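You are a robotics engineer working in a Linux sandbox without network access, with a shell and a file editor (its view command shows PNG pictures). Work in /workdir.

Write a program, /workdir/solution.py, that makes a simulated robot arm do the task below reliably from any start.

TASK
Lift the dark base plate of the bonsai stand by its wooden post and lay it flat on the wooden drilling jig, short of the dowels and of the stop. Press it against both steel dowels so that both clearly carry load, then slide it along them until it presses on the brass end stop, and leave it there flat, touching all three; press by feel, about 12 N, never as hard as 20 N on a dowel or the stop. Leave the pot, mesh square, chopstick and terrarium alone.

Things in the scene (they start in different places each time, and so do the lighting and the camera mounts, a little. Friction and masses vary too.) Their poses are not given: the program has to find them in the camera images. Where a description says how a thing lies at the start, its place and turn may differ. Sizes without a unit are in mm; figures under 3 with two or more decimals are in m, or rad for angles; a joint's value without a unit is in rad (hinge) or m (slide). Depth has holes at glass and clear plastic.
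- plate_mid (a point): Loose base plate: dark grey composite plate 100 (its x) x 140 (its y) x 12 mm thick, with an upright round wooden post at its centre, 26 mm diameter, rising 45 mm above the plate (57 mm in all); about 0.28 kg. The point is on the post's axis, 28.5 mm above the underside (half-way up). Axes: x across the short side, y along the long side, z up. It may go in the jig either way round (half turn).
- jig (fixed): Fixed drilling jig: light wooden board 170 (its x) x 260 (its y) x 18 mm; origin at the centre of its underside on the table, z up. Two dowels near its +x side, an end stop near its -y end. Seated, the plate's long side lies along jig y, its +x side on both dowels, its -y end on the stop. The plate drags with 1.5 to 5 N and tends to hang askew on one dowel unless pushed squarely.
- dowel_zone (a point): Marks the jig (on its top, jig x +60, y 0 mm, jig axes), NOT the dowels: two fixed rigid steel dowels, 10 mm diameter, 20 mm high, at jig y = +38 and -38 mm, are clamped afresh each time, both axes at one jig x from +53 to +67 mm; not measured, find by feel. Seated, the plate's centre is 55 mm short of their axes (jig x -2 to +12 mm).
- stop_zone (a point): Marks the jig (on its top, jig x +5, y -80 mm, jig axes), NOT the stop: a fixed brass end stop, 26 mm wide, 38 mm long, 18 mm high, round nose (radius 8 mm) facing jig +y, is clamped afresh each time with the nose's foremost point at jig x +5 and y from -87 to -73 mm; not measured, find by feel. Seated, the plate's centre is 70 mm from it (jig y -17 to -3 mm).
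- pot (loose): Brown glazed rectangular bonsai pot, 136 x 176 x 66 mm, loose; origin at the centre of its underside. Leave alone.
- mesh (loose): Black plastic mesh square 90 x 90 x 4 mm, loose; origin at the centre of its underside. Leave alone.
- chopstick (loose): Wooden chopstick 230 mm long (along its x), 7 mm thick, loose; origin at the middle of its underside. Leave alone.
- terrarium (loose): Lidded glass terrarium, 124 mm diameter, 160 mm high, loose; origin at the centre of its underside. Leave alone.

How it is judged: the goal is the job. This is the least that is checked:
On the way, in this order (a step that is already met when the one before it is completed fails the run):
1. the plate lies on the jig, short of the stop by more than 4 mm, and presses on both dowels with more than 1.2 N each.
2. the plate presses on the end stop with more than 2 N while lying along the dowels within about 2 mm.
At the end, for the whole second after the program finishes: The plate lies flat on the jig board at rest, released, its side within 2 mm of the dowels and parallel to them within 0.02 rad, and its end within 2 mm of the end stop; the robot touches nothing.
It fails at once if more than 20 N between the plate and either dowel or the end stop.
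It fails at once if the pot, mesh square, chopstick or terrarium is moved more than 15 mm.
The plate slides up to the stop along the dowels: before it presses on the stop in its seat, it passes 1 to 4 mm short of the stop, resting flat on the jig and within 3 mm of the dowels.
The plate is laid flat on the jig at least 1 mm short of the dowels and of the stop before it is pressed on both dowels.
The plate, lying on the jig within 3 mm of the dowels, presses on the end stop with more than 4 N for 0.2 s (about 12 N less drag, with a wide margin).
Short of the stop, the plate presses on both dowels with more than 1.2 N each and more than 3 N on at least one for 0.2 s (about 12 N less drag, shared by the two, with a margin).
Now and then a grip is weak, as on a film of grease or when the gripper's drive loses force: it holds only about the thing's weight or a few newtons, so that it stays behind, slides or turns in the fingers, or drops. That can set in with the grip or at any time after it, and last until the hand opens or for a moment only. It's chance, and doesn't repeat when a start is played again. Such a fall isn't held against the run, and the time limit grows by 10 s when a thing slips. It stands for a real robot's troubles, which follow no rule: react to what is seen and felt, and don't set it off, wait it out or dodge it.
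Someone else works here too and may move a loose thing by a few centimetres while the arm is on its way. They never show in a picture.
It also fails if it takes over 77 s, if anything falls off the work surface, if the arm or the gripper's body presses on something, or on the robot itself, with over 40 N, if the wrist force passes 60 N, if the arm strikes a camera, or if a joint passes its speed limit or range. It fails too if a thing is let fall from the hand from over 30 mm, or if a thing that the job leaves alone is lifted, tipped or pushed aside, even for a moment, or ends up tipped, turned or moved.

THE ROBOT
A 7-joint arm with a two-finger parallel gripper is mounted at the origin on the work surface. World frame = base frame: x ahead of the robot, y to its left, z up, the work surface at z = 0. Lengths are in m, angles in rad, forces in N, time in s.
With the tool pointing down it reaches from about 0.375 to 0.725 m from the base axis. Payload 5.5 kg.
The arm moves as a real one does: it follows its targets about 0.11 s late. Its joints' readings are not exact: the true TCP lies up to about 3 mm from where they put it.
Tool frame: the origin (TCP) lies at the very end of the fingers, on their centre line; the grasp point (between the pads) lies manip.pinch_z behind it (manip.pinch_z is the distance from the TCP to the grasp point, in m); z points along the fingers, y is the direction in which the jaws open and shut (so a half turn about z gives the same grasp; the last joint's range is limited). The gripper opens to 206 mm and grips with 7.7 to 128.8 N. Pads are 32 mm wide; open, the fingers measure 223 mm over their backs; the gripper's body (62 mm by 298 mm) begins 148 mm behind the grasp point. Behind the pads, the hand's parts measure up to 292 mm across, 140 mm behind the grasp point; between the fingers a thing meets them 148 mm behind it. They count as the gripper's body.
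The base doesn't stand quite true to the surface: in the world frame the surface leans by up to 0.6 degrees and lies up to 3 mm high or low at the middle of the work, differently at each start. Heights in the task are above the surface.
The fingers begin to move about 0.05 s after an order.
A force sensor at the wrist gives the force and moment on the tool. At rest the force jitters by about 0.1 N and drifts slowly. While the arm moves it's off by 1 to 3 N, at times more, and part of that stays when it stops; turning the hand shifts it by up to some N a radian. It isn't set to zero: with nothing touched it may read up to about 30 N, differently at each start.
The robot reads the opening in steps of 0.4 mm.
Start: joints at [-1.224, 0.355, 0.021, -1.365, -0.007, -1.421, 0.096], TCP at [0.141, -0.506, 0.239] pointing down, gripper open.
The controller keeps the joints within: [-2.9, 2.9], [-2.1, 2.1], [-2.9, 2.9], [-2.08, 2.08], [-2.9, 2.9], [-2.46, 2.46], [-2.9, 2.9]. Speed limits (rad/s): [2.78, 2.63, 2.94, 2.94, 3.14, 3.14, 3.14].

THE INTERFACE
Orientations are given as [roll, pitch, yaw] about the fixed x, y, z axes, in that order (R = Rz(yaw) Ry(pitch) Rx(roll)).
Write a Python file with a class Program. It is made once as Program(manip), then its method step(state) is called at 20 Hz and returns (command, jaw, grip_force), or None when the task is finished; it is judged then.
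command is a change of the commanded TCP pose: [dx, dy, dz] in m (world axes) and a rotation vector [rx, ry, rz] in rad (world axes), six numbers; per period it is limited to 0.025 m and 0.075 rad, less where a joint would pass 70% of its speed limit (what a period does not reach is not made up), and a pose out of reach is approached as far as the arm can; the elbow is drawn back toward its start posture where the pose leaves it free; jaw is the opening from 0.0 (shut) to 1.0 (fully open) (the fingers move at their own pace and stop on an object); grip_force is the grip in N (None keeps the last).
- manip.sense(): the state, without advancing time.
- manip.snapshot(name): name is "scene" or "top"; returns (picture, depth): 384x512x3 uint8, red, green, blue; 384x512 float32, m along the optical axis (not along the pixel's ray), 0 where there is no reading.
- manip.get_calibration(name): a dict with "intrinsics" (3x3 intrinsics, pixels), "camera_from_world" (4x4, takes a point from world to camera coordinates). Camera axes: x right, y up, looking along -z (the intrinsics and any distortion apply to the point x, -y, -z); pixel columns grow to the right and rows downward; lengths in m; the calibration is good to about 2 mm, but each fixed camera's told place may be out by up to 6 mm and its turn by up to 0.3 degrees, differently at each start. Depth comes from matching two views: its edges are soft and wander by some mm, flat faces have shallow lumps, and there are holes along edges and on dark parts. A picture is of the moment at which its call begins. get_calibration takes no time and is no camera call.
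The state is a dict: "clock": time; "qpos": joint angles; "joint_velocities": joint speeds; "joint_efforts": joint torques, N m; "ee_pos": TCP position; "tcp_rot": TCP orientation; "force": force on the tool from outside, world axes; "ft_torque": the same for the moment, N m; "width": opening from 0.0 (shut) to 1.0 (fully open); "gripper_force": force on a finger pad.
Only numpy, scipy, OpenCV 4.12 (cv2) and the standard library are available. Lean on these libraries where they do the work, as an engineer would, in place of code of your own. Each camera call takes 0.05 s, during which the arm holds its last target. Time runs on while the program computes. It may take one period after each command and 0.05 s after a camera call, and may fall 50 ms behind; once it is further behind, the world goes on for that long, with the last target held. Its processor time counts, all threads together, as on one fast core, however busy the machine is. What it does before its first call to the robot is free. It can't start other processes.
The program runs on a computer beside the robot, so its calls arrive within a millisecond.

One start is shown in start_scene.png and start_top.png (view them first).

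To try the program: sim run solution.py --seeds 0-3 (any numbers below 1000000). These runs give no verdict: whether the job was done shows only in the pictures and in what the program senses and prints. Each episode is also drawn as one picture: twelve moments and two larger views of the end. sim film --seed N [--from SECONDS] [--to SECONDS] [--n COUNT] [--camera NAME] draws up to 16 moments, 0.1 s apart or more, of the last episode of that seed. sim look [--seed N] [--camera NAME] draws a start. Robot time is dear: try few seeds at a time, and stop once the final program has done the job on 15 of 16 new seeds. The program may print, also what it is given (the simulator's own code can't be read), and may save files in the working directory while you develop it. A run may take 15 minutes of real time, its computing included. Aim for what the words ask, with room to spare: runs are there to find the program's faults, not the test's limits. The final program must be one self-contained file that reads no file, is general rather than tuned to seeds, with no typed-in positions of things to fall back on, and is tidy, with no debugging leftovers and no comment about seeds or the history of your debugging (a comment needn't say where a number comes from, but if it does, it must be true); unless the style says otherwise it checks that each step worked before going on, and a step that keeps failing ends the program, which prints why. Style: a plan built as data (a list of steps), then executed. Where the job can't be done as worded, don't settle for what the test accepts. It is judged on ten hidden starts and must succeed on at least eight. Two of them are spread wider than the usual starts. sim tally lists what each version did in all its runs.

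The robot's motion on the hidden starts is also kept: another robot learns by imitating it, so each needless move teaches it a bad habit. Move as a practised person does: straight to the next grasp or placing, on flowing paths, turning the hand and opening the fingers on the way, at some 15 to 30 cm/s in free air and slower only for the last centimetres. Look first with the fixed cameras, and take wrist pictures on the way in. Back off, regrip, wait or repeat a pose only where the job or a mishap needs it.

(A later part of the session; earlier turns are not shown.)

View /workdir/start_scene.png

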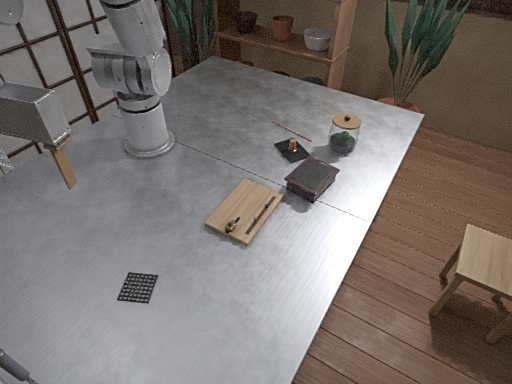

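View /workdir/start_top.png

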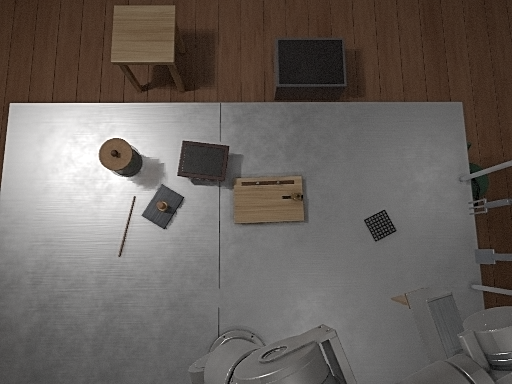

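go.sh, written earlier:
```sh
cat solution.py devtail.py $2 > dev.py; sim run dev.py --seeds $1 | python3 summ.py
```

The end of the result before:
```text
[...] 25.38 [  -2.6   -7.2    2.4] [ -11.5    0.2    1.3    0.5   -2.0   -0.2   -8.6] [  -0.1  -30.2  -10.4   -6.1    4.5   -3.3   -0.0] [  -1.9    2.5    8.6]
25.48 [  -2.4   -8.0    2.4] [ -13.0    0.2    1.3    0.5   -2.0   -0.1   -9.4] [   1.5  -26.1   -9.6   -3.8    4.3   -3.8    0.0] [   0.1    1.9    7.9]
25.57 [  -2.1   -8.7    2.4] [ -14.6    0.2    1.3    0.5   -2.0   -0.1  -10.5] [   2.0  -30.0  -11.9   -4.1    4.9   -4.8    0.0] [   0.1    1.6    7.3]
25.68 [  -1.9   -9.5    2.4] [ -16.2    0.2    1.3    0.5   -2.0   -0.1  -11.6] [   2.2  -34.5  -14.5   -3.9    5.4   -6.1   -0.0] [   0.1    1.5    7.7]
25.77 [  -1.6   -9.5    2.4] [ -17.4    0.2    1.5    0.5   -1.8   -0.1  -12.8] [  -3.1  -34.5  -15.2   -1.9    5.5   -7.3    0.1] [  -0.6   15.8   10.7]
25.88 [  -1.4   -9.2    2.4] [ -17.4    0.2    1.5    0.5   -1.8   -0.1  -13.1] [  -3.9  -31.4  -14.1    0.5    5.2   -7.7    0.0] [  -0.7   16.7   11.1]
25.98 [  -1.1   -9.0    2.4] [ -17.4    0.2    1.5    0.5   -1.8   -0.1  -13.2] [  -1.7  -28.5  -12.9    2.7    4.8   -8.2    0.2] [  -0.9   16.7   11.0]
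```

```bash
cd /workdir && cat -n solution.py | sed -n 1,450p
```

```bash
cd /workdir && cat -n solution.py | sed -n 451,900p
```

```bash
cd /workdir && cat go.sh devtail.py post.py drop.py pl.py pj.py; ls; sim tally
```

```text
     1	"""Seat the bonsai stand's base plate in the drilling jig.
     2	
     3	The two fixed cameras find the plate and the jig; the dowels and the end stop are found by feel.
     4	The job is the list PLAN near the end of this file. Each step checks its own outcome and raises
     5	Mishap if it did not work, whereupon RECOVERY is run and the job is taken up again.
     6	Units: m, rad, N, s.
     7	"""
     8	from collections import Counter, deque, namedtuple
     9	from functools import lru_cache
    10	
    11	import cv2
    12	import numpy as np
    13	from scipy.optimize import least_squares
    14	from scipy.spatial.transform import Rotation
    15	
    16	cv2.setNumThreads(1)
    17	
    18	# The things
    19	PLATE = (0.100, 0.140, 0.012)
    20	JIG = (0.170, 0.260, 0.018)
    21	PLATE_WEIGHT = 2.7
    22	POST_TOP = 0.057
    23	STOP_BODY = (0.005, -0.100)                         # jig x, y of a spot that the stop always covers
    24	SLOT, SLOT_CENTRE = (0.044, 0.220), (0.062, 0.0)     # the part of the jig where the dowels' slot can be
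    25	SEAT = np.array([[-0.002, -0.017], [0.012, -0.003]])  # least and most jig x, y of the seated plate
    26	LAY_AT = np.array([-0.019, 0.011])                  # jig x, y well short of the dowels and the stop
    27	
    28	# The robot
    29	PERIOD = 0.05
    30	FULL_OPENING = 0.206
    31	SENSOR_TO_TCP = 0.28
    32	WRIST_RANGE = 2.6
    33	INNER_REACH = 0.39
    34	UP = np.array([0.0, 0.0, 1.0])
    35	
    36	# Moving and gripping
    37	SPEED, ACCELERATION, TURN_RATE = 0.28, 0.55, 1.2
    38	GRASP_HEIGHT = 0.026                                # fingertips above the plate's underside
    39	CARRY_HEIGHT = 0.070                                # plate's underside above the table
    40	LANDING_GAP, LANDING_SPEED = 0.004, 0.0045          # the board is felt for from this far above it
    41	LANDING_SLANT = 0.006
    42	WIDE_OPENING, NARROW_OPENING = 0.086, 0.056
    43	POST_WIDTH = (0.024, 0.028)
    44	GENTLE_GRIP, DOWEL_GRIP, FIRM_GRIP = 8.0, 12.0, 25.0
    45	BUMP = 10.0
    46	
    47	# Pressing
    48	FEED_SPEED, CREEP_SPEED = 0.0075, 0.0025             # sliding freely; building up a force
    49	PRESS_FORCE = 12.0
    50	LEAST_NET_FORCE, MOST_FORCE = 7.5, 14.0             # pushed beyond the drag; pushed at most
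    51	# The joints stick, and jolt when they break free, so these two are left alone within their bands.
    52	REST_BAND = (5.0, 14.0)                             # down on the board
    53	GUIDE_BAND = (5.0, 11.0)                            # against the dowels while sliding
    54	
    55	# Looking
    56	CELL = 0.004
    57	WORK_CENTRE, WORK_HALF = np.array([0.5, 0.0]), np.array([0.40, 0.66])
    58	NEAR = np.array([0.16, 0.16])
    59	
    60	MAX_TRIES = 4
    61	
    62	
    63	class Mishap(Exception):
    64	    """A step did not work."""
    65	
    66	
    67	def rot2(angle):
    68	    return np.array([[np.cos(angle), -np.sin(angle)], [np.sin(angle), np.cos(angle)]])
    69	
    70	
    71	def wrap(angle, period=2 * np.pi):
    72	    return (angle + period / 2) % period - period / 2
    73	
    74	
    75	def local(xy, pose):
    76	    """Points in the frame of a planar pose (x, y, yaw)."""
    77	    return (xy - pose[:2]) @ rot2(pose[2])
    78	
    79	
    80	def beyond(xy, pose, size):
    81	    """How far points lie outside a rectangle; negative inside."""
    82	    return (np.abs(local(xy, pose)) - np.array(size[:2]) / 2).max(axis=-1)
    83	
    84	
    85	def lying(yaw, slope):
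    86	    """Orientation of a thing that lies on a plane of this slope."""
    87	    return Rotation.from_rotvec([slope[1], -slope[0], 0.0]) * Rotation.from_euler("z", yaw)
    88	
    89	
    90	def yaw_of(rotation):
    91	    return rotation.as_euler("xyz")[2]
    92	
    93	
    94	def excess(value, low, high):
    95	    """How far a value lies outside a band, signed."""
    96	    return value - np.clip(value, low, high)
    97	
    98	
    99	# ---------------------------------------------------------------- seeing
   100	
   101	# The plate's planar pose, and the height of its underside and its slope relative to the table.
   102	Sighting = namedtuple("Sighting", "pose height slope")
   103	
   104	
   105	def fit_plane(points):
   106	    """Robust (a, b, c) of z = a x + b y + c."""
   107	    A = np.c_[points[:, :2], np.ones(len(points))].astype(float)
   108	    z = points[:, 2].astype(float)
   109	    return least_squares(lambda p: A @ p - z, [0, 0, np.median(z)], jac=lambda p: A.copy(),
   110	                         loss="cauchy", f_scale=0.004).x
   111	
   112	
   113	def rasterise(xy, values, centre, half):
   114	    """Mean of the values in each cell of a grid round `centre`; 0 where nothing was seen."""
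   115	    shape = np.round(2 * half / CELL).astype(int) + 1
   116	    ij = np.round((xy - centre + half) / CELL).astype(int)
   117	    inside = np.all((ij >= 0) & (ij < shape), axis=1)
   118	    cells = np.ravel_multi_index(ij[inside].T, shape)
   119	    total, count = (np.bincount(cells, weights, shape.prod()).reshape(shape).astype(np.float32)
   120	                    for weights in (values[inside], None))
   121	    return cv2.GaussianBlur(total, (3, 3), 0.7) / np.maximum(cv2.GaussianBlur(count, (3, 3), 0.7), 0.2)
   122	
   123	
   124	@lru_cache
   125	def box_kernels(size):
   126	    """Templates, one per yaw, of a rectangle that stands out from a rim of ground round it."""
   127	    rim = 0.016
   128	    n = int(np.hypot(size[0] / 2 + rim, size[1] / 2 + rim) / CELL)
   129	    grid = np.moveaxis(np.mgrid[-n:n + 1, -n:n + 1], 0, -1) * CELL
   130	    kernels = []
   131	    for yaw in np.linspace(0, np.pi, 36, endpoint=False):
   132	        gap = beyond(grid, np.array([0, 0, yaw]), size)
   133	        inner, ring = gap < 0, (gap >= 0) & (gap < rim)
   134	        kernels.append((yaw, (inner / inner.sum() - ring / ring.sum()).astype(np.float32) / 2))
   135	    return kernels
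   136	
   137	
   138	def match_box(raised, size, centre, half):
   139	    """Rough pose and score (1 is perfect) of a rectangle in a map of +1 (on it) and -1 (off it)."""
   140	    best, pose = -np.inf, None
   141	    for yaw, kernel in box_kernels(size):
   142	        _, score, _, (j, i) = cv2.minMaxLoc(cv2.filter2D(raised, -1, kernel, borderType=cv2.BORDER_CONSTANT))
   143	        if score > best:
   144	            best, pose = score, np.r_[centre - half + np.array([i, j]) * CELL, yaw]
   145	    return pose, best
   146	
   147	
   148	class Camera:
   149	    """A fixed camera. Heights are taken above the table as this camera sees it."""
   150	
   151	    def __init__(self, manip, name):
   152	        self.manip, self.name = manip, name
   153	        calibration = manip.get_calibration(name)
   154	        self.K, self.T = calibration["intrinsics"], calibration["camera_from_world"]
   155	        self.origin = -self.T[:3, :3].T @ self.T[:3, 3]
   156	        v, u = np.mgrid[:384, :512]
   157	        rays = np.dstack([(u - self.K[0, 2]) / self.K[0, 0], (self.K[1, 2] - v) / self.K[1, 1], -np.ones(u.shape)])
   158	        self.rays = (rays @ self.T[:3, :3]).astype(np.float32)
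   159	        self.table = self.points = self.wooden = self.depth = self.lightness = self.greyness = None
   160	
   161	    def shift(self, xy):
   162	        """Correct the camera's told place so that all it sees moves by xy."""
   163	        self.origin = self.origin + np.r_[xy, 0.0]
   164	        self.table[2] -= self.table[:2] @ xy
   165	        self.points[:, :2] += xy
   166	
   167	    def shoot(self):
   168	        picture, self.depth = self.manip.snapshot(self.name)
   169	        picture = picture.astype(np.float32)
   170	        self.lightness = np.log(cv2.cvtColor(picture, cv2.COLOR_RGB2GRAY) + 15)
   171	        self.greyness = (picture[..., 2] - picture[..., 0]) / 50
   172	        points = self.rays * self.depth[..., None] + self.origin.astype(np.float32)
   173	        seen = ((self.depth > 0) & (points[..., 2] > -0.04) & (points[..., 2] < 0.22)
   174	                & (np.abs(points[..., 0] - WORK_CENTRE[0]) < WORK_HALF[0])
   175	                & (np.abs(points[..., 1] - WORK_CENTRE[1]) < WORK_HALF[1]))
   176	        points, self.wooden = points[seen], self.greyness[seen] < -0.4
   177	        if self.table is None:
   178	            self.table = fit_plane(points[points[:, 2] < 0.04][::7])
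   179	        points[:, 2] -= self.table_z(points[:, :2])
   180	        self.points = points
   181	
   182	    def table_z(self, xy):
   183	        return xy @ self.table[:2] + self.table[2]
   184	
   185	    def sample(self, image, xy, height):
   186	        """An image's values at a grid of points, the points' depths, and the depths seen there."""
   187	        p = (np.dstack([xy, self.table_z(xy) + height]) - self.origin) @ self.T[:3, :3].T
   188	        u = (self.K[0, 2] - self.K[0, 0] * p[..., 0] / p[..., 2]).astype(np.float32)
   189	        v = (self.K[1, 2] + self.K[1, 1] * p[..., 1] / p[..., 2]).astype(np.float32)
   190	        return cv2.remap(image, u, v, cv2.INTER_CUBIC), -p[..., 2], cv2.remap(self.depth, u, v, cv2.INTER_NEAREST)
   191	
   192	    def fit_outline(self, image, pose, size, top, side, slope=(0.0, 0.0), slot=None):
   193	        """Fit a box's silhouette to where `image` rises outward: the pose, and the share of edge found.
   194	
   195	        `top` is the height of its top face; where a side faces the camera, the edge shows `side` lower.
   196	        Edges beside the dark slot of the dowels, at the planar pose `slot`, are not used.
   197	        """
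   198	        along = np.linspace(-0.88, 0.88, 20)
   199	        normals = np.repeat([[1.0, 0], [-1, 0], [0, 1], [0, -1]], len(along), axis=0)
   200	        rim = (normals + np.abs(normals[:, ::-1]) * np.tile(along, 4)[:, None]) * size[:2] / 2
   201	        for reach in (12, 8):
   202	            edge, out = pose[:2] + rim @ rot2(pose[2]).T, normals @ rot2(pose[2]).T
   203	            facing = np.sum((self.origin[:2] - edge) * out, axis=1) > 0
   204	            height = top + (edge - pose[:2]) @ slope - side * facing
   205	            offsets = np.arange(-reach - 2, reach + 3) * 0.001
   206	            profile, depth, seen = self.sample(image, edge[:, None] + out[:, None] * offsets[:, None], height[:, None])
   207	            rise = profile[:, 4:] - profile[:, :-4]
   208	            peak = rise.max(axis=1)
   209	            usable = np.full(len(edge), True) if slot is None else beyond(edge, slot, SLOT) > 0
   210	            good = usable & (peak > 0.05) & ~((seen > 0) & (seen < depth - 0.03)).any(axis=1)
   211	            if good.sum() < 16:
   212	                return pose, 0.0
   213	            near_peak = np.abs(np.arange(rise.shape[1]) - rise.argmax(axis=1)[:, None]) < 5
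   214	            weight = (near_peak * np.maximum(rise - 0.6 * peak[:, None], 0))[good]
   215	            found = edge[good] + out[good] * (weight @ offsets[2:-2] / weight.sum(axis=1))[:, None]
   216	
   217	            def misfit(p, guess=pose):
   218	                gaps = np.sum((local(found, p) - rim[good]) * normals[good], axis=1)
   219	                return np.r_[gaps, (p - guess) * [0.2, 0.2, 0.01]]
   220	
   221	            fit = least_squares(misfit, pose, loss="soft_l1", f_scale=0.0015, x_scale=[1, 1, 15], max_nfev=8)
   222	            pose = fit.x
   223	        return pose, np.sum(np.abs(fit.fun[:-3]) < 0.003) / usable.sum()
   224	
   225	    def find_jig(self, centre, half):
   226	        """The jig's planar pose, or None."""
   227	        xy, h = self.points[:, :2], self.points[:, 2]
   228	        board = rasterise(xy, np.clip((0.009 - np.abs(h - JIG[2])) / 0.004, -1, 1), centre, half)
   229	        pose, score = match_box(board, JIG, centre, half)
   230	        pose, share = self.fit_outline(self.greyness, pose, JIG, JIG[2], 0.7 * JIG[2])
   231	        if score < 0.45 or share < 0.45:
   232	            return None
   233	        on_jig = local(xy, pose)
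   234	        ends = [h[np.all(np.abs(sign * on_jig - STOP_BODY) < 0.013, axis=1)] for sign in (1, -1)]
   235	        stop_end = np.argmax([end.mean() if len(end) else JIG[2] + 0.005 for end in ends])
   236	        return np.r_[pose[:2], wrap(pose[2] + np.pi * stop_end)]
   237	
   238	    def find_plate(self, jig, centre, half, guess=None, held=False, may_lean=False):
   239	        """A Sighting of the plate, or None. It lies flat on table or jig unless it is held or may lean.
   240	
   241	        `guess` is a planar pose to try besides what a search finds; a held plate is not searched for.
   242	        """
   243	        near = np.all(np.abs(self.points[:, :2] - centre) < half, axis=1)
   244	        points, wooden = self.points[near], self.wooden[near]
   245	        h = points[:, 2] - JIG[2] * (beyond(points[:, :2], jig, JIG) < 0)
   246	        low = h < (0.2 if held else 0.045 if may_lean else 0.025)
   247	        on_plate = np.where(wooden, -1, np.clip((h - 0.006) / 0.004, -1, 1))
   248	        candidates = [] if guess is None else [(guess, 0.3)]
   249	        if not held:
   250	            pose, score = match_box(rasterise(points[low, :2], on_plate[low], centre, half), PLATE, centre, half)
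   251	            if score > 0.3:
   252	                candidates.append((pose, 0.45))
   253	        slot = None if held else np.r_[jig[:2] + rot2(jig[2]) @ SLOT_CENTRE, jig[2]]
   254	        raised, best, sighting = points[low & (on_plate > (0.9 if held else -1))], 0.0, None
   255	        for pose, least_share in candidates:
   256	            face = raised[beyond(raised[:, :2], pose, PLATE) < -0.01] - np.r_[pose[:2], 0.0]
   257	            face = face[np.hypot(face[:, 0], face[:, 1]) > 0.028]
   258	            if len(face) < 30:
   259	                continue
   260	            slope, height = np.zeros(2), np.median(face[:, 2]) - PLATE[2]
   261	            plane = fit_plane(face) if may_lean else np.zeros(3)
   262	            if np.linalg.norm(plane[:2]) > 0.1:
   263	                slope, height = plane[:2], plane[2] - PLATE[2]
   264	            elif not held:
   265	                height = JIG[2] * (height > JIG[2] / 2)
   266	            pose, share = self.fit_outline(self.lightness, pose, PLATE, height + PLATE[2], PLATE[2], slope, slot)
   267	            if share > best:
   268	                best, sighting = share + 0.05, Sighting(pose, height, slope) if share > least_share else None
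   269	        return sighting
   270	
   271	    def find_obstacles(self, *ignored):
   272	        """Points (x, y, height) on tall things, leaving out what is near the ignored places."""
   273	        tall = self.points[(self.points[:, 2] > 0.05) & (self.points[:, 2] < 0.19)]
   274	        for xy in ignored:
   275	            tall = tall[np.linalg.norm(tall[:, :2] - xy, axis=1) > 0.07]
   276	        _, first, count = np.unique(np.round(tall / 0.012) @ [1e6, 1e3, 1], return_index=True, return_counts=True)
   277	        return tall[first[count >= 3]]
   278	
   279	
   280	# ---------------------------------------------------------------- moving
   281	
   282	class Path:
   283	    """A way through corner points with the corners rounded, and the hand's turn along it.
   284	
   285	    The first `rise` and the last `fall` metres are straight and free of turning.
   286	    """
   287	
   288	    def __init__(self, corners, rotations, rise=0.0, fall=0.0):
   289	        corners = np.array(corners)
   290	        legs = np.diff(corners, axis=0)
   291	        lengths = np.linalg.norm(legs, axis=1) + 1e-9
   292	        cuts = np.minimum(lengths / 2, 0.14)
   293	        for leg, straight in ((0, rise), (-1, fall)):
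   294	            if straight:
   295	                cuts[leg] = max(lengths[leg] - straight, 0.0)
   296	        cuts = legs * (cuts / lengths)[:, None]
   297	        t = np.linspace(0, 1, 60)[:, None]
   298	        bends = [corner - (1 - t) ** 2 * before + t ** 2 * after
   299	                 for corner, before, after in zip(corners[1:-1], cuts, cuts[1:])]
   300	        line = np.vstack([corners[0], *bends, corners[-1]])
   301	        run = np.r_[0, np.cumsum(np.linalg.norm(np.diff(line, axis=0), axis=1) + 1e-9)]
   302	        self.s = np.linspace(0, run[-1], 20 + int(run[-1] / 0.003))
   303	        self.points = np.column_stack([np.interp(self.s, run, axis) for axis in line.T])
   304	        span = (rise, run[-1] - fall) if run[-1] > rise + fall + 0.005 else (0, run[-1])
   305	        u = np.interp(self.s, span, (0, 1))
   306	        self.turned = u * u * (3 - 2 * u)
   307	        self.start_rotation, self.turn = rotations[0], (rotations[1] * rotations[0].inv()).as_rotvec()
   308	
   309	    def rotation(self, turned):
   310	        return Rotation.from_rotvec(np.multiply.outer(turned, self.turn)) * self.start_rotation
   311	
   312	    def schedule(self, start_speed, touch_speed):
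   313	        """Position and orientation for each period, within the limits of speed and acceleration.
   314	
   315	        With a `touch_speed`, the last centimetres slow down to it; without, the hand just stops.
   316	        """
   317	        ds = self.s[1]
   318	        bend = np.linalg.norm(np.gradient(np.gradient(self.points, ds, axis=0), ds, axis=0), axis=1)
   319	        twist = np.gradient(self.turned, ds) * np.linalg.norm(self.turn)
   320	        limit = np.minimum(SPEED, np.minimum(np.sqrt(ACCELERATION / (bend + 1e-6)), TURN_RATE / (twist + 1e-6)))
   321	        if touch_speed:
   322	            limit = np.minimum(limit, touch_speed + 3.5 * (self.s[-1] - self.s))
   323	        limit[0], limit[-1] = start_speed, touch_speed
   324	        speed = np.sqrt(np.min(limit ** 2 + 2 * ACCELERATION * np.abs(self.s[:, None] - self.s), axis=1))
   325	        times = np.r_[0, np.cumsum(2 * ds / (speed[1:] + speed[:-1]))]
   326	        ticks = np.arange(PERIOD, times[-1] + PERIOD, PERIOD)
   327	        points = np.column_stack([np.interp(ticks, times, axis) for axis in self.points.T])
   328	        return zip(points, self.rotation(np.interp(ticks, times, self.turned)))
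   329	
   330	
   331	def arch(start, goal, rotations, top, rise, fall, axis=UP):
   332	    """Path up to the height `top`, across (round the robot's base if need be), and down along `axis`."""
   333	    corners = [start]
   334	    if start[2] < top - 0.01:
   335	        corners.append(np.r_[start[:2], top])
   336	    else:
   337	        rise = 0.0
   338	    above = goal + axis * (top - goal[2]) / axis[2]
   339	    middle = (corners[-1] + above) / 2
   340	    radius = np.linalg.norm(middle[:2])
   341	    if radius < INNER_REACH and np.linalg.norm(above - corners[-1]) > 0.3:
   342	        corners.append(np.r_[middle[:2] * (INNER_REACH + 0.06) / radius, middle[2]])
   343	    return Path(corners + [above, goal], rotations, rise, fall)
   344	
   345	
   346	def is_clear(path, obstacles, footprint, hang):
   347	    """Whether a box that reaches `hang` below the TCP keeps off the obstacles between the path's ends."""
   348	    poses = np.c_[path.points[:, :2], path.rotation(path.turned).as_euler("xyz")[:, 2]]
   349	    at_ends = np.minimum(*(beyond(obstacles[:, :2], poses[end], footprint) for end in (0, -1)))
   350	    margin = np.minimum(0.025, at_ends - 0.004)
   351	    return not any(np.any((beyond(obstacles[:, :2], pose, footprint) < margin) & (obstacles[:, 2] + 0.02 > z - hang))
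   352	                   for pose, z in zip(poses[::5], path.points[::5, 2]))
   353	
   354	
   355	class Arm:
   356	    """The commanded pose and gripper setting, and what the robot senses."""
   357	
   358	    def __init__(self, state):
   359	        self.wrenches, self.trail = deque(maxlen=10), deque(maxlen=5)
   360	        self.update(state)
   361	        self.opening, self.grip = FULL_OPENING, FIRM_GRIP
   362	        self.resync()
   363	
   364	    def update(self, state):
   365	        self.clock, self.tcp = state["clock"], np.array(state["ee_pos"])
   366	        self.tcp_rotation = Rotation.from_euler("xyz", state["tcp_rot"])
   367	        self.width, self.squeeze = state["width"] * FULL_OPENING, state["gripper_force"]
   368	        self.wrench = np.r_[state["force"], state["ft_torque"]]
   369	        self.wrenches.append(self.wrench)
   370	        self.trail.append(self.tcp)
   371	
   372	    def resync(self):
   373	        """Take it that the pose the arm has is the one it was sent to."""
   374	        self.halt()
   375	        self.sent = self.position, self.rotation
   376	
   377	    def halt(self):
   378	        """Order the arm to stay where it is."""
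   379	        self.position, self.rotation, self.velocity = self.tcp, self.tcp_rotation, np.zeros(3)
   380	
   381	    def command(self):
   382	        move, turn = self.position - self.sent[0], (self.rotation * self.sent[1].inv()).as_rotvec()
   383	        self.sent, self.velocity = (self.position, self.rotation), move / PERIOD
   384	        return np.r_[move, turn], self.opening / FULL_OPENING, self.grip
   385	
   386	    def nudge(self, velocity, spin=(0.0, 0.0, 0.0)):
   387	        self.position = self.position + np.asarray(velocity) * PERIOD
   388	        self.rotation = Rotation.from_rotvec(np.asarray(spin) * PERIOD) * self.rotation
   389	
   390	    def follow(self, path, touch_speed=0.0):
   391	        for self.position, self.rotation in path.schedule(np.linalg.norm(self.velocity), touch_speed):
   392	            yield
   393	
   394	    def brake(self):
   395	        while np.linalg.norm(self.velocity) > 0.03:
   396	            self.nudge(self.velocity * [0.65, 0.65, 0.3])
   397	            yield
   398	
   399	    def wait_for(self, condition, timeout):
   400	        deadline = self.clock + timeout
   401	        while not condition() and self.clock < deadline:
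   402	            yield
   403	        return condition()
   404	
   405	    def usual_wrench(self):
   406	        return np.median(self.wrenches, axis=0)
   407	
   408	    def forget_forces(self):
   409	        self.wrenches = deque([self.wrench], self.wrenches.maxlen)
   410	
   411	    def bumped(self):
   412	        return np.linalg.norm((self.wrench - self.usual_wrench())[:3]) > BUMP
   413	
   414	    def measured_velocity(self):
   415	        return (self.trail[-1] - self.trail[0]) / (PERIOD * (len(self.trail) - 1))
   416	
   417	    def holds_post(self):
   418	        return 0.7 * POST_WIDTH[0] < self.width < POST_WIDTH[1]
   419	
   420	    def holds_post_fully(self):
   421	        return POST_WIDTH[0] < self.width < POST_WIDTH[1]
   422	
   423	
   424	# ---------------------------------------------------------------- the job
   425	
   426	class Job:
   427	    """What is known of the scene, and the steps. Each step is a generator that yields once per period."""
   428	
   429	    def __init__(self, manip, cameras, arm):
   430	        self.manip, self.arm = manip, arm
   431	        self.top, self.scene = cameras
   432	        self.jig = self.jig_axes = self.table = self.obstacles = None
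   433	        self.plate = None                   # latest Sighting
   434	        self.hold = None                    # the plate's position and orientation in the tool frame
   435	        self.tare = self.rest_z = None
   436	        self.weak_periods = 0
   437	        self.laid = self.squared = self.in_place = False
   438	
   439	    # Geometry
   440	
   441	    def point(self, xy, height):
   442	        return np.r_[xy, self.table[:2] @ xy + self.table[2] + height]
   443	
   444	    def frame(self, sighting):
   445	        """World position (centre of the underside) and orientation of a sighted plate."""
   446	        return self.point(sighting.pose[:2], sighting.height), lying(sighting.pose[2], self.table[:2] + sighting.slope)
   447	
   448	    def hold_of(self, sighting):
   449	        position, rotation = self.frame(sighting)
   450	        to_tool = self.arm.tcp_rotation.inv()
```

```text
   451	        return to_tool.apply(position - self.arm.tcp), to_tool * rotation
   452	
   453	    def on_jig(self):
   454	        return beyond(self.plate.pose[:2], self.jig, JIG) < 0
   455	
   456	    def held_centre(self):
   457	        return self.arm.tcp + self.arm.tcp_rotation.apply(self.hold[0])
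   458	
   459	    def held_pose(self):
   460	        return np.r_[self.held_centre()[:2], yaw_of(self.arm.tcp_rotation * self.hold[1])]
   461	
   462	    def grasp_yaw(self):
   463	        """Jaws across the plate's short side, whichever way round takes least turning to here and to the jig."""
   464	        now = yaw_of(self.arm.rotation)
   465	        options = [(now + wrap(self.plate.pose[2] + np.pi / 2 - now, np.pi) + k * np.pi) for k in (0, 1, -1)]
   466	
   467	        def cost(yaw):
   468	            final = yaw + wrap(self.jig[2] - self.plate.pose[2], np.pi)
   469	            strain = sum(max(abs(np.arctan2(at[1], at[0]) - angle) - WRIST_RANGE, 0)
   470	                         for at, angle in ((self.plate.pose, yaw), (self.jig, final)))
   471	            return abs(yaw - now) + 100 * (strain + max(abs(yaw - now) - 3.0, 0))
   472	
   473	        return min(options, key=cost)
   474	
   475	    def laying_pose(self):
   476	        """The hand's pose that has the plate flat just above the jig."""
   477	        yaw = self.held_pose()[2]
   478	        position, rotation = self.frame(Sighting(
   479	            np.r_[self.jig[:2] + rot2(self.jig[2]) @ LAY_AT, yaw + wrap(self.jig[2] - yaw, np.pi)],
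   480	            JIG[2] + LANDING_GAP, 0.0))
   481	        hand = rotation * self.hold[1].inv()
   482	        return position - hand.apply(self.hold[0]), hand
   483	
   484	    def clear_arch(self, goal, rotation, top, footprint, hang, **shape):
   485	        """The lowest arch from `top` up that clears the obstacles."""
   486	        for extra in np.arange(0, 0.17, 0.03):
   487	            path = arch(self.arm.position, goal, (self.arm.rotation, rotation), top + extra, **shape)
   488	            if is_clear(path, self.obstacles, footprint, hang):
   489	                break
   490	        return path
   491	
   492	    def look_for_plate(self, centre, half, guess=None, held=False, may_lean=False):
   493	        for camera in (self.scene,) if held else (self.scene, self.top):
   494	            camera.shoot()
   495	            sighting = camera.find_plate(self.jig, centre, half, guess, held, may_lean)
   496	            if sighting:
   497	                return sighting
   498	        return None
   499	
   500	    def plate_was_moved(self):
   501	        """Look at the plate that is being reached for, and note it if it lies elsewhere now."""
   502	        sighting = self.look_for_plate(self.plate.pose[:2], NEAR, self.plate.pose)
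   503	        if sighting is None:
   504	            return False
   505	        change = sighting.pose - self.plate.pose
   506	        moved = np.linalg.norm(change[:2]) > 0.009 or abs(wrap(change[2], np.pi)) > 0.08
   507	        if moved:
   508	            self.plate = sighting
   509	        return moved
   510	
   511	    def plate_has_slipped(self):
   512	        """Look at the held plate, and note it if it clearly does not hang as it was gripped."""
   513	        sighting = self.look_for_plate(self.arm.tcp[:2], NEAR, self.held_pose(), held=True)
   514	        if sighting is None:
   515	            return False
   516	        offset, rotation = self.hold_of(sighting)
   517	        shift, turn = offset - self.hold[0], wrap(yaw_of(self.hold[1].inv() * rotation), np.pi)
   518	        slipped = np.linalg.norm(shift[:2]) > 0.007 or shift[2] > 0.004 or abs(turn) > 0.06
   519	        if slipped:
   520	            self.hold = offset, self.hold[1] * Rotation.from_euler("z", turn)
   521	        return slipped
   522	
   523	    def lies_within(self, sighting, least, most, turn):
   524	        at = local(sighting.pose[:2], self.jig)
   525	        return bool(sighting.height == JIG[2] and np.all((least < at) & (at < most))
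   526	                    and abs(wrap(sighting.pose[2] - self.jig[2], np.pi)) < turn)
   527	
   528	    # Feeling
   529	
   530	    def feel(self):
   531	        """Force on the plate, and moment about the centre of its underside, in jig axes."""
   532	        force, moment = np.split(self.arm.wrench - self.tare, 2)
   533	        lever = self.arm.tcp_rotation.apply(self.hold[0] + SENSOR_TO_TCP * UP)
   534	        return self.jig_axes.inv().apply([force, moment - np.cross(lever, force)])
   535	
   536	    def tipping(self):
   537	        """About jig x and y: 0 when the board bears the plate near its middle, +-1 when on an edge only."""
   538	        force, moment = self.feel()
   539	        half = max(force[2], REST_BAND[0]) * np.array([PLATE[1], PLATE[0]]) / 4
   540	        return np.clip(excess(moment[:2], -half, half) / half, -1, 1)
   541	
   542	    def off_square(self):
   543	        """Moment of the dowels' forces about the middle between them: zero when they share the load evenly."""
   544	        force, moment = self.feel()
   545	        rubbing = 0.04 * np.clip(force[1], -3.0, 3.0)    # friction along y acts near the plate's +x side
   546	        return moment[2] - rubbing - local(self.held_centre()[:2], self.jig)[1] * force[0]
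   547	
   548	    def comply(self, to_dowels=None, to_stop=None, feed=(0.0, 0.0), spin=(0.0, 0.0, 0.0)):
   549	        """One period of force control: keep the pushes along jig +x, -y and -z within their bands.
   550	
   551	        The sideways pushes give way briskly, but advance no faster than `feed`.
   552	        """
   553	        signs = np.array([1, -1, -1])
   554	        pushes = -signs * self.feel()[0]
   555	        error = np.array([0.0 if band is None else -excess(push, *band)
   556	                          for push, band in zip(pushes, (to_dowels, to_stop, REST_BAND))])
   557	        advance = np.clip(error * (0.45e-3 + 0.045e-3 * np.abs(error)),
   558	                          [-FEED_SPEED, -FEED_SPEED, -1.5 * CREEP_SPEED], [*feed, CREEP_SPEED])
   559	        self.arm.nudge(*self.jig_axes.apply([signs * advance, spin]))
   560	
   561	    def check_grip(self):
   562	        self.weak_periods = self.weak_periods + 1 if self.arm.squeeze < 0.5 * self.arm.grip else 0
   563	        if not self.arm.holds_post_fully():
   564	            raise Mishap("the post is slipping out of the fingers")
   565	        if self.weak_periods > 5:
   566	            raise Mishap("the gripper has lost its force")
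   567	        if self.arm.tcp[2] < self.rest_z - 0.005:
   568	            raise Mishap("the fingers slide down the post")
   569	
   570	    def close_gently(self):
   571	        """Close slowly, and let the hand give way to a post that cannot."""
   572	        arm = self.arm
   573	        arm.opening, arm.grip = 0.048, GENTLE_GRIP
   574	        jaw_axis, deadline = arm.rotation.apply([0, 1, 0]), arm.clock + 4.0
   575	        while arm.width > POST_WIDTH[1] and arm.clock < deadline:
   576	            push = excess((arm.wrench - self.tare)[:3] @ jaw_axis, -3.0, 3.0)
   577	            arm.opening = min(arm.opening, arm.width) - (0.0 if push else 0.002)
   578	            arm.nudge(np.clip(0.002 * push, -0.015, 0.015) * jaw_axis)
   579	            yield
   580	
   581	    def touch_down(self, speed, depth, slant=0.0):
   582	        """Lower the held plate until it touches something, moving up to `slant` toward the dowels meanwhile."""
   583	        lowered = 0.0
   584	        while (self.arm.wrench - self.tare)[2] < 2.0:
   585	            if lowered > depth or not self.arm.holds_post():
   586	                return False
   587	            self.arm.nudge(self.jig_axes.apply([speed * (lowered < slant), 0.0, -speed]))
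   588	            lowered += speed * PERIOD
   589	            yield
   590	        self.arm.position = self.arm.position + 0.1 * speed * UP    # take back the arm's lag
   591	        return True
   592	
   593	    # Steps
   594	
   595	    def survey(self):
   596	        """Find the jig and the plate with both cameras, and split the difference between the two."""
   597	        yield
   598	        cameras = self.top, self.scene
   599	        self.top.shoot()
   600	        self.scene.shoot()
   601	        from_top = self.top.find_jig(WORK_CENTRE, WORK_HALF)
   602	        from_scene = self.scene.find_jig(*((WORK_CENTRE, WORK_HALF) if from_top is None else (from_top[:2], 1.3 * NEAR)))
   603	        views = [(camera, pose) for camera, pose in zip(cameras, (from_top, from_scene)) if pose is not None]
   604	        if not views:
   605	            raise Mishap("the jig is not to be seen")
   606	        first = views[0][1]
   607	        self.jig = first + np.mean([wrap(pose - first, np.pi) for _, pose in views], axis=0)
   608	        for camera, pose in views:
   609	            camera.shift(self.jig[:2] - pose[:2])
   610	        # The cameras tell the table's lean well, but its height less well than z = 0 does.
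   611	        self.table = np.mean([camera.table for camera in cameras], axis=0)
   612	        self.table[2] -= 0.85 * self.point(WORK_CENTRE, 0.0)[2]
   613	        self.jig_axes = lying(self.jig[2], self.table[:2])
   614	        self.plate = (self.top.find_plate(self.jig, WORK_CENTRE, WORK_HALF)
   615	                      or self.scene.find_plate(self.jig, WORK_CENTRE, WORK_HALF))
   616	        if self.plate is None:
   617	            raise Mishap("the plate is not to be seen")
   618	        self.obstacles = self.top.find_obstacles(self.plate.pose[:2])
   619	
   620	    def reach(self):
   621	        """Bring the open fingers round the post, looking on the way down in case the plate was moved."""
   622	        arm = self.arm
   623	        arm.opening = NARROW_OPENING if self.on_jig() else WIDE_OPENING
   624	        yaw = self.grasp_yaw()
   625	        far = np.linalg.norm(self.plate.pose[:2] - arm.tcp[:2]) > 0.1
   626	        looks = deque([0.105, 0.012] if far and not self.plate.slope.any() else [])    # distances from the grasp
   627	        moved = True
   628	        while moved:
   629	            moved = False
   630	            position, rotation = self.frame(self.plate)
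   631	            axis = rotation.apply(UP)
   632	            # On the jig, stand a little short, so that closing draws the plate off the dowels, not into them.
   633	            goal = position + GRASP_HEIGHT * axis - self.on_jig() * self.jig_axes.apply([0.003, 0, 0])
   634	            hand = lying(yaw, self.table[:2] + self.plate.slope) * Rotation.from_euler("x", np.pi)
   635	            aside, across, below = np.abs(arm.rotation.inv().apply(goal - arm.position))
   636	            if across < arm.opening / 2 - 0.016 and aside < 0.05 and below < POST_TOP - GRASP_HEIGHT:
   637	                path = Path([arm.position, goal], (arm.rotation, hand))
   638	            else:
   639	                top = position[2] + POST_TOP + np.clip(np.hypot(aside, across) / 2, 0.03, 0.09)
   640	                path = self.clear_arch(goal, hand, top, (0.04, 0.11), 0.0, rise=0.04, fall=0.045, axis=axis)
   641	            for _ in arm.follow(path, touch_speed=0.015):
   642	                yield
   643	                if arm.bumped():
   644	                    raise Mishap("the fingers met something on the way")
   645	                if looks and np.linalg.norm(arm.tcp - goal) < looks[0]:
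   646	                    looks.popleft()
   647	                    moved = self.plate_was_moved()
   648	                    if looks:
   649	                        self.obstacles = np.vstack([self.obstacles, self.scene.find_obstacles(goal[:2], arm.tcp[:2])])
   650	                    if moved:
   651	                        break
   652	        if not (yield from arm.wait_for(lambda: np.linalg.norm(arm.tcp - goal) < 0.004, 0.6)):
   653	            arm.resync()
   654	            yield from arm.follow(Path([arm.position, goal], (arm.rotation, hand)), touch_speed=0.015)
   655	            if np.linalg.norm(arm.tcp - goal) > 0.008:
   656	                raise Mishap("the post is out of reach")
   657	
   658	    def grip(self):
   659	        arm = self.arm
   660	        self.tare = arm.usual_wrench() - np.r_[PLATE_WEIGHT * UP, 0, 0, 0]
   661	        if self.on_jig():
   662	            yield from self.close_gently()
   663	        arm.opening, arm.grip = 0.0, FIRM_GRIP
   664	        firm = yield from arm.wait_for(lambda: arm.width < POST_WIDTH[1] and arm.squeeze > 0.7 * arm.grip, 0.8)
   665	        yield
   666	        if not arm.holds_post_fully():
   667	            raise Mishap("the fingers missed the post")
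   668	        if not firm:
   669	            raise Mishap("the gripper has no force")
   670	        offset, rotation = self.hold_of(self.plate)
   671	        self.hold, self.rest_z = (offset * UP, rotation), arm.tcp[2]
   672	
   673	    def carry(self):
   674	        """Carry the plate to just above the jig, with a look on the way down at how it hangs in the hand."""
   675	        arm = self.arm
   676	        lifted_z, self.rest_z = arm.tcp[2] + 0.01, None
   677	        self.laid = self.squared = False
   678	        goal, hand = self.laying_pose()
   679	        hang = self.hold[0][2]
   680	        top = max(self.point(goal[:2], CARRY_HEIGHT)[2], self.held_centre()[2] + 0.04) + hang
   681	        path = self.clear_arch(goal, hand, top, PLATE[1::-1], hang, rise=0.028, fall=0.02)
   682	        motion, looked = arm.follow(path, touch_speed=LANDING_SPEED), False
   683	        while next(motion, "arrived") is None:
   684	            yield
   685	            if not arm.holds_post():
   686	                raise Mishap("the post has slipped out of the fingers")
   687	            if looked and arm.bumped():
   688	                arm.halt()
   689	                return
   690	            if arm.tcp[2] > lifted_z and arm.bumped():
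   691	                raise Mishap("the plate met something on the way")
   692	            if not looked and arm.velocity[2] < 0 and np.linalg.norm(arm.tcp - goal) < 0.05:
   693	                # A light grip lets the plate settle, and lets the post slide rather than jam if it lands early.
   694	                looked, arm.grip = True, GENTLE_GRIP
   695	                if self.plate_has_slipped():
   696	                    goal, hand = self.laying_pose()
   697	                    top = max(arm.position[2], goal[2] + 0.005)
   698	                    path = arch(arm.position, goal, (arm.rotation, hand), top, 0.0, (top - goal[2]) / 2)
   699	                    motion = arm.follow(path, touch_speed=LANDING_SPEED)
   700	
   701	    def touch_board(self):
   702	        """Land on a slant: the joints then need not reverse, and jolt, when the sideways push begins."""
   703	        arm = self.arm
   704	        self.tare = arm.usual_wrench()
   705	        expected = self.laying_pose()[0][2] - LANDING_GAP
   706	        early = arm.bumped()
   707	        if not early and not (yield from self.touch_down(LANDING_SPEED, LANDING_GAP + 0.012, LANDING_SLANT)):
   708	            raise Mishap("the board was not felt under the plate")
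   709	        self.laid, self.rest_z = True, arm.tcp[2]
   710	        if early or self.rest_z > expected + 0.013:
   711	            raise Mishap("the plate came down sooner than expected")
   712	
   713	    def lay_flat(self):
   714	        """Let the plate tip until the board bears it near its middle."""
   715	        flat, deadline = 0, self.arm.clock + 5.0
   716	        while flat < 3:
   717	            self.check_grip()
   718	            if self.arm.clock > deadline:
   719	                raise Mishap("the plate does not come to lie flat")
   720	            tipping, borne = self.tipping(), self.feel()[0][2]
   721	            flat = flat + 1 if borne > REST_BAND[0] - 0.5 and np.abs(tipping).max() < 0.4 else 0
   722	            self.comply(spin=np.r_[0.03 * tipping * (borne > 2.0), 0.0])
   723	            yield
   724	        self.rest_z = self.arm.tcp[2]
   725	
   726	    def push_home(self, axis, name, grip, side_band, squareness):
   727	        """Push along jig +x (axis 0) or -y (axis 1) until the plate stands firm under the full force.
   728	
   729	        Meanwhile the push along the other axis stays in `side_band`, and the hand turns so that the
   730	        load on the dowels acts within `squareness` of the middle between them.
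   731	        """
   732	        arm, sign = self.arm, (1, -1)[axis]
   733	        arm.grip = grip
   734	        farthest = (SEAT[1, 0], SEAT[0, 1])[axis]
   735	        frictions, firm, touched = [], 0, False
   736	        reached = deadline = -np.inf
   737	        while firm < 8:
   738	            self.check_grip()
   739	            past = sign * (local(self.held_centre()[:2], self.jig)[axis] - farthest)
   740	            if past > reached + 0.0006:
   741	                reached, deadline = past, arm.clock + 4.0
   742	            if past > 0.014:
   743	                raise Mishap(f"the hand went past where the {name} can be")
   744	            if arm.clock > deadline:
   745	                raise Mishap(f"the plate does not settle against the {name}")
   746	
   747	            force, askew = self.feel()[0], self.off_square()
   748	            push, on_dowels, on_board = -sign * force[axis], max(-force[0], 0.0), max(force[2], 0.0)
   749	            rubbing = on_board + axis * on_dowels
   750	            speed = sign * self.jig_axes.inv().apply(arm.measured_velocity())[axis]
   751	            if speed > 0.003 and rubbing > REST_BAND[0]:
   752	                frictions.append(push / rubbing)
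   753	            drag = np.median(frictions or [0.3]) * rubbing
   754	            target = np.clip(drag + LEAST_NET_FORCE, PRESS_FORCE, MOST_FORCE)
   755	            touched = push > drag + 5.0 or speed < 0.0018 and (touched or push > drag + 3.0)
   756	            resting = 2.0 < on_board < REST_BAND[1] + 5.0
   757	            standing = push > target - 1.0 and speed < 0.001 and resting and abs(askew) < squareness * on_dowels
   758	            firm = firm + 1 if standing else max(firm - 2, 0)
   759	
   760	            bands, feed = [side_band] * 2, [CREEP_SPEED] * 2
   761	            bands[axis], feed[axis] = (target + 0.5,) * 2, FEED_SPEED if resting and not touched else CREEP_SPEED
   762	            twist = excess(askew, *np.array([-3.0, 3.0]) * squareness) * (on_dowels > 3.0)
   763	            self.comply(*bands, feed, (0.0, 0.0, np.clip(twist * (0.08 + 0.3 * abs(twist)), -0.04, 0.04)))
   764	            yield
   765	        self.squared = True
   766	
   767	    def release(self):
   768	        arm = self.arm
   769	        yield from self.let_go()
   770	        if arm.width < NARROW_OPENING - 0.01:
   771	            raise Mishap("the hand does not open")
   772	        yield from arm.follow(Path([arm.position, arm.position + POST_TOP * UP], (arm.rotation, arm.rotation)))
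   773	
   774	    def inspect(self):
   775	        yield from self.arm.wait_for(lambda: np.linalg.norm(self.arm.tcp - self.arm.position) < 0.005, 0.3)
   776	        sighting = self.look_for_plate(self.arm.tcp[:2], NEAR, self.plate.pose)
   777	        if sighting is None:
   778	            print("The plate was felt to be seated, but the cameras cannot confirm it.")
   779	        elif not self.lies_within(sighting, SEAT[0] - 0.006, SEAT[1] + 0.006, 0.06):
   780	            raise Mishap("the plate is not in its seat")
   781	
   782	    def let_go(self):
   783	        """Stop, and open the hand, having first set the plate down if it still hangs in it."""
   784	        arm = self.arm
   785	        if arm.bumped() or np.linalg.norm(arm.velocity) < 0.03:
   786	            arm.halt()
   787	        yield from arm.brake()
   788	        if self.hold and self.rest_z is None and arm.holds_post():
   789	            self.tare = arm.usual_wrench()
   790	            yield from self.touch_down(2 * LANDING_SPEED, arm.tcp[2])
   791	        if self.hold:
   792	            self.plate, self.hold = self.plate._replace(pose=self.held_pose()), None
   793	        arm.opening = max(NARROW_OPENING, arm.width)
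   794	        yield from arm.wait_for(lambda: arm.width > NARROW_OPENING - 0.01, 1.0)
   795	        arm.forget_forces()
   796	
   797	    def find_again(self):
   798	        """Look where the plate has got to; only if the arm hides it, draw aside for a better view."""
   799	        arm = self.arm
   800	        yield from arm.wait_for(lambda: np.linalg.norm(arm.measured_velocity()) < 0.01, 0.5)
   801	        sighting = self.look_for_plate(arm.tcp[:2], 1.4 * NEAR, self.plate.pose, may_lean=True)
   802	        if sighting is None:
   803	            bearing = np.arctan2(arm.tcp[1], arm.tcp[0])
   804	            aside = np.r_[rot2(bearing - 0.9 * np.sign(bearing + 0.7)) @ [0.48, 0.0], 0.24]
   805	            yield from arm.follow(arch(arm.position, aside, (arm.rotation, arm.rotation), aside[2], 0.05, 0.0))
   806	            sighting = self.look_for_plate(WORK_CENTRE, WORK_HALF, may_lean=True)
   807	        if sighting is None:
   808	            raise Mishap("the plate is not to be seen")
   809	        if np.linalg.norm(sighting.slope) > 0.45:
   810	            raise Mishap("the plate leans too steeply to be gripped")
   811	        self.plate = sighting
   812	        # A plate that was laid down properly and still lies there need not be lifted again.
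   813	        least_y = SEAT[0, 1] - 0.006 if self.squared else SEAT[1, 1] + 0.008
   814	        self.in_place = self.laid and self.lies_within(sighting, (-0.03, least_y), (SEAT[1, 0] + 0.006, 0.022), 0.15)
   815	
   816	
   817	Step = namedtuple("Step", "name action arguments needed", defaults=({}, lambda job: True))
   818	
   819	PLAN = [
   820	    Step("survey", Job.survey, needed=lambda job: job.plate is None),
   821	    Step("reach for the post", Job.reach),
   822	    Step("grip the post", Job.grip),
   823	    Step("carry to the jig", Job.carry, needed=lambda job: not job.in_place),
   824	    Step("touch the board", Job.touch_board, needed=lambda job: not job.in_place),
   825	    Step("lay flat", Job.lay_flat),
   826	    Step("press on the dowels", Job.push_home,
   827	         dict(axis=0, name="dowels", grip=DOWEL_GRIP, side_band=(-2.5, 2.5), squareness=0.011)),
   828	    Step("slide to the stop", Job.push_home,
   829	         dict(axis=1, name="stop", grip=FIRM_GRIP, side_band=GUIDE_BAND, squareness=0.026)),
   830	    Step("release", Job.release),
   831	    Step("inspect", Job.inspect),
   832	]
   833	
   834	RECOVERY = [
   835	    Step("let go", Job.let_go, needed=lambda job: job.plate is not None),
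   836	    Step("find the plate again", Job.find_again, needed=lambda job: job.plate is not None),
   837	]
   838	
   839	
   840	def execute(job):
   841	    queue, failures = deque(PLAN), Counter()
   842	    while queue:
   843	        step = queue.popleft()
   844	        try:
   845	            if step.needed(job):
   846	                job.step = step.name
   847	                yield from step.action(job, **step.arguments)
   848	        except Mishap as mishap:
   849	            failures[step.name] += 1
   850	            print(f"{job.arm.clock:.1f} s, {step.name}: {mishap}.")
   851	            if failures[step.name] >= MAX_TRIES:
   852	                print(f"Giving up: '{step.name}' failed {MAX_TRIES} times.")
   853	                return
   854	            queue = deque(RECOVERY + PLAN)
   855	    print("The plate is seated against both dowels and the stop.")
   856	
   857	
   858	class Program:
   859	    def __init__(self, manip):
   860	        box_kernels(PLATE)
   861	        box_kernels(JIG)
   862	        self.manip = manip
   863	        self.cameras = Camera(manip, "top"), Camera(manip, "scene")
   864	        self.job = self.script = None
   865	
   866	    def step(self, state):
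   867	        if self.job is None:
   868	            self.job = Job(self.manip, self.cameras, Arm(state))
   869	            self.script = execute(self.job)
   870	        self.job.arm.update(state)
   871	        for _ in self.script:
   872	            return self.job.arm.command()
   873	        return None
```

```text
cat solution.py devtail.py $2 > dev.py; sim run dev.py --seeds $1 | python3 summ.py

import pickle, os, time
np.set_printoptions(precision=4,suppress=True,linewidth=200)
_P=Program
_fp=Camera.find_plate; _sh=Camera.shoot; _mb=match_box; _fo=Camera.fit_outline; Q={}
def match_box(*a):
    r=_mb(*a);Q['score']=r[1];return r
def fo(*a):
    r=_fo(*a);Q.setdefault('share',[]).append(round(float(r[1]),2));return r
Camera.fit_outline=fo
def fp(s,jig,c,h,g=None,held=False,ml=False):
    Q['share']=[];Q['score']=0;r=_fp(s,jig,c,h,g,held,ml);j=Q['P'].job
    x=''
    if Q['P'].g.tell()<3e7: pickle.dump(dict(cam={k:v for k,v in vars(s).items() if k not in('manip','rays')},args=(jig,c,h,g,held,ml),tag=j.step,tcp=j.arm.tcp,t=j.arm.clock),Q['P'].g);Q['P'].g.flush()
    if r:
        x='h %.4f sl %s injig %s %.3f'%(r.height,r.slope,local(r.pose[:2],jig),wrap(r.pose[2]-jig[2],np.pi))
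        if held: o,R=j.hold_of(r);x+=' dhold %s %.3f'%(o-j.hold[0],wrap(yaw_of(j.hold[1].inv()*R),np.pi))
    print('  %.2f look %s sc %.2f sh %s %s'%(j.arm.clock,s.name,Q['score'],Q['share'],x));return r
Camera.find_plate=fp
class Program(_P):
    def __init__(s,m):
        super().__init__(m);s.f=None;Q['P']=s
    def step(s,st):
        if s.f is None:
            n='%d'%(time.time()*1e6%1e8);s.f=open('/workdir/logs/%s.pkl'%n,'wb');s.g=open('/workdir/logs/%s.img'%n,'wb');print('log',n)
        r=super().step(st);j=s.job
        l=dict(st,cmd=j.arm.position,cR=j.arm.rotation.as_rotvec(),tag=j.step,jig=j.jig,table=j.table,plate=None if j.plate is None else tuple(j.plate))
        if j.hold and j.tare is not None: l.update(feel=j.feel(),sq=j.off_square(),tilt=(j.jig_axes.inv()*j.arm.tcp_rotation*j.hold[1]).as_matrix(),at=local(j.held_centre()[:2],j.jig))
        pickle.dump(('log',l),s.f);s.f.flush()
        return r

def _post(job):
    arm=job.arm
    aside=np.r_[rot2(-1.15)@[0.5,0],0.24]
    yield from arm.follow(arch(arm.position,aside,(arm.rotation,arm.rotation),0.24,0.03,0.0))
    c=job.top;R=[]
    for i in range(3):
        c.shoot();s=_fp(c,job.jig,job.jig[:2],NEAR);j,_=_fo(c,c.greyness,job.jig,JIG,JIG[2],.7*JIG[2])
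        if s:R.append(np.r_[local(s.pose[:2],j),wrap(s.pose[2]-j[2],np.pi)]*1e3)
    print('  TOP CHECK x,y,yaw',np.round(np.mean(R,0),1),np.round(np.std(R,0),1))
PLAN.append(Step('post',_post))

_P2=Program
class Program(_P2):
    left=None
    def step(s,st):
        r=super().step(st);j=s.job
        if r is None: return r
        if j.step.startswith('carry') and s.left is None and j.hold:
            D=[0.2,0.135,0.10,0.05][int(abs(j.jig[0])*1e3)%4]
            if np.linalg.norm(j.arm.tcp[:2]-j.jig[:2])<D+0.03: s.left=3;print('  DROP at',local(j.arm.tcp[:2],j.jig))
        if s.left: s.left-=1;return r[0],0.17,r[2]
        return r
import pickle,sys,numpy as np
from scipy.spatial.transform import Rotation as Ro
np.set_printoptions(precision=2,suppress=True,linewidth=220,formatter={'float':lambda x:'%6.1f'%x})
def load(fn):
    f=open('logs/%s.pkl'%fn,'rb');d=[]
    while 1:
        try: d.append(pickle.load(f)[1])
        except Exception: return d
if __name__=='__main__':
  d=load(sys.argv[1]);j=d[-1]['jig'];R=Ro.from_euler('z',j[2]).as_matrix();o=np.r_[j[:2],0]
  t0,t1,k=float(sys.argv[2]),float(sys.argv[3]),int(sys.argv[4])
  for l in d[::k]:
    if t0<=l['clock']<=t1:
        x=(l['force']@R,)
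        if 'feel' in l: T=l['tilt'];x=(l['feel'][0],l['feel'][1]*100,'sq%5.1f'%(l['sq']*100),np.array([-T[1,2],T[0,2],np.arctan(T[1,0]/T[0,0])])*1e3)
        print('%5.2f %-5s'%(l['clock'],l['tag'][:5]),(l['ee_pos']-o)@R*1e3,(l['cmd']-l['ee_pos'])@R*1e3,*x,(Ro.from_rotvec(l['cR'])*Ro.from_euler('xyz',l['tcp_rot']).inv()).as_rotvec()@R*1e3,'%.1f %.0f'%(l['width']*206,l['gripper_force']))
from pl import *
d=load(sys.argv[1]);t0,t1,k=float(sys.argv[2]),float(sys.argv[3]),int(sys.argv[4]);q0=None
R=Ro.from_euler('z',d[-1]['jig'][2]).as_matrix()
for l in d[::k]:
    if t0<=l['clock']<=t1:
        if q0 is None:q0=l['qpos'];e0=l['joint_efforts'];c0=l['cmd'];print(q0,e0)
        print('%5.2f'%l['clock'],(l['cmd']-c0)@R*1e3,(l['qpos']-q0)*1e3,l['joint_efforts']-e0,l['feel'][0] if 'feel' in l else '')
cap.py
data
dev.py
devtail.py
drop.py
exp.py
fz.py
go.sh
logs
pics
pj.py
pl.py
post.py
s.png
solution.py
start_scene.png
start_top.png
summ.py
t.png
t1.py
t2.py
t3.py
t4.py
t5.py
t6.py
v.py
v2.py
v3.py
vi.py
vis.py
version 1, cap.py: 1 runs, on seeds 0; peak wrist force 0 N, highest fall 0 mm, largest shift of a thing to be left alone 0 mm
version 2, cap.py: 11 runs, on seeds 1-11; peak wrist force 0 N, highest fall 0 mm, largest shift of a thing to be left alone 0 mm
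version 3, exp.py: 1 runs, on seeds 2; peak wrist force 60 N, highest fall 0 mm, largest shift of a thing to be left alone 0 mm
version 4, exp.py: 1 runs, on seeds 0; peak wrist force 28 N, highest fall 0 mm, largest shift of a thing to be left alone 0 mm
version 5, dev.py: 1 runs, on seeds 2; peak wrist force 24 N, highest fall 0 mm, largest shift of a thing to be left alone 0 mm
version 6, dev.py: 4 runs, on seeds 0-3; peak wrist force 59 N, highest fall 0 mm, largest shift of a thing to be left alone 0 mm
version 7, dev.py: 4 runs, on seeds 0,3-4,10; peak wrist force 52 N, highest fall 0 mm, largest shift of a thing to be left alone 0 mm
version 8, dev.py: 4 runs, on seeds 4-7; peak wrist force 25 N, highest fall 0 mm, largest shift of a thing to be left alone 0 mm
version 9, dev.py: 4 runs, on seeds 5-6,8-9; peak wrist force 42 N, highest fall 0 mm, largest shift of a thing to be left alone 0 mm
version 10, dev.py: 4 runs, on seeds 9,11-13; peak wrist force 35 N, highest fall 40 mm, largest shift of a thing to be left alone 0 mm
The program as it stands hasn't run.
```

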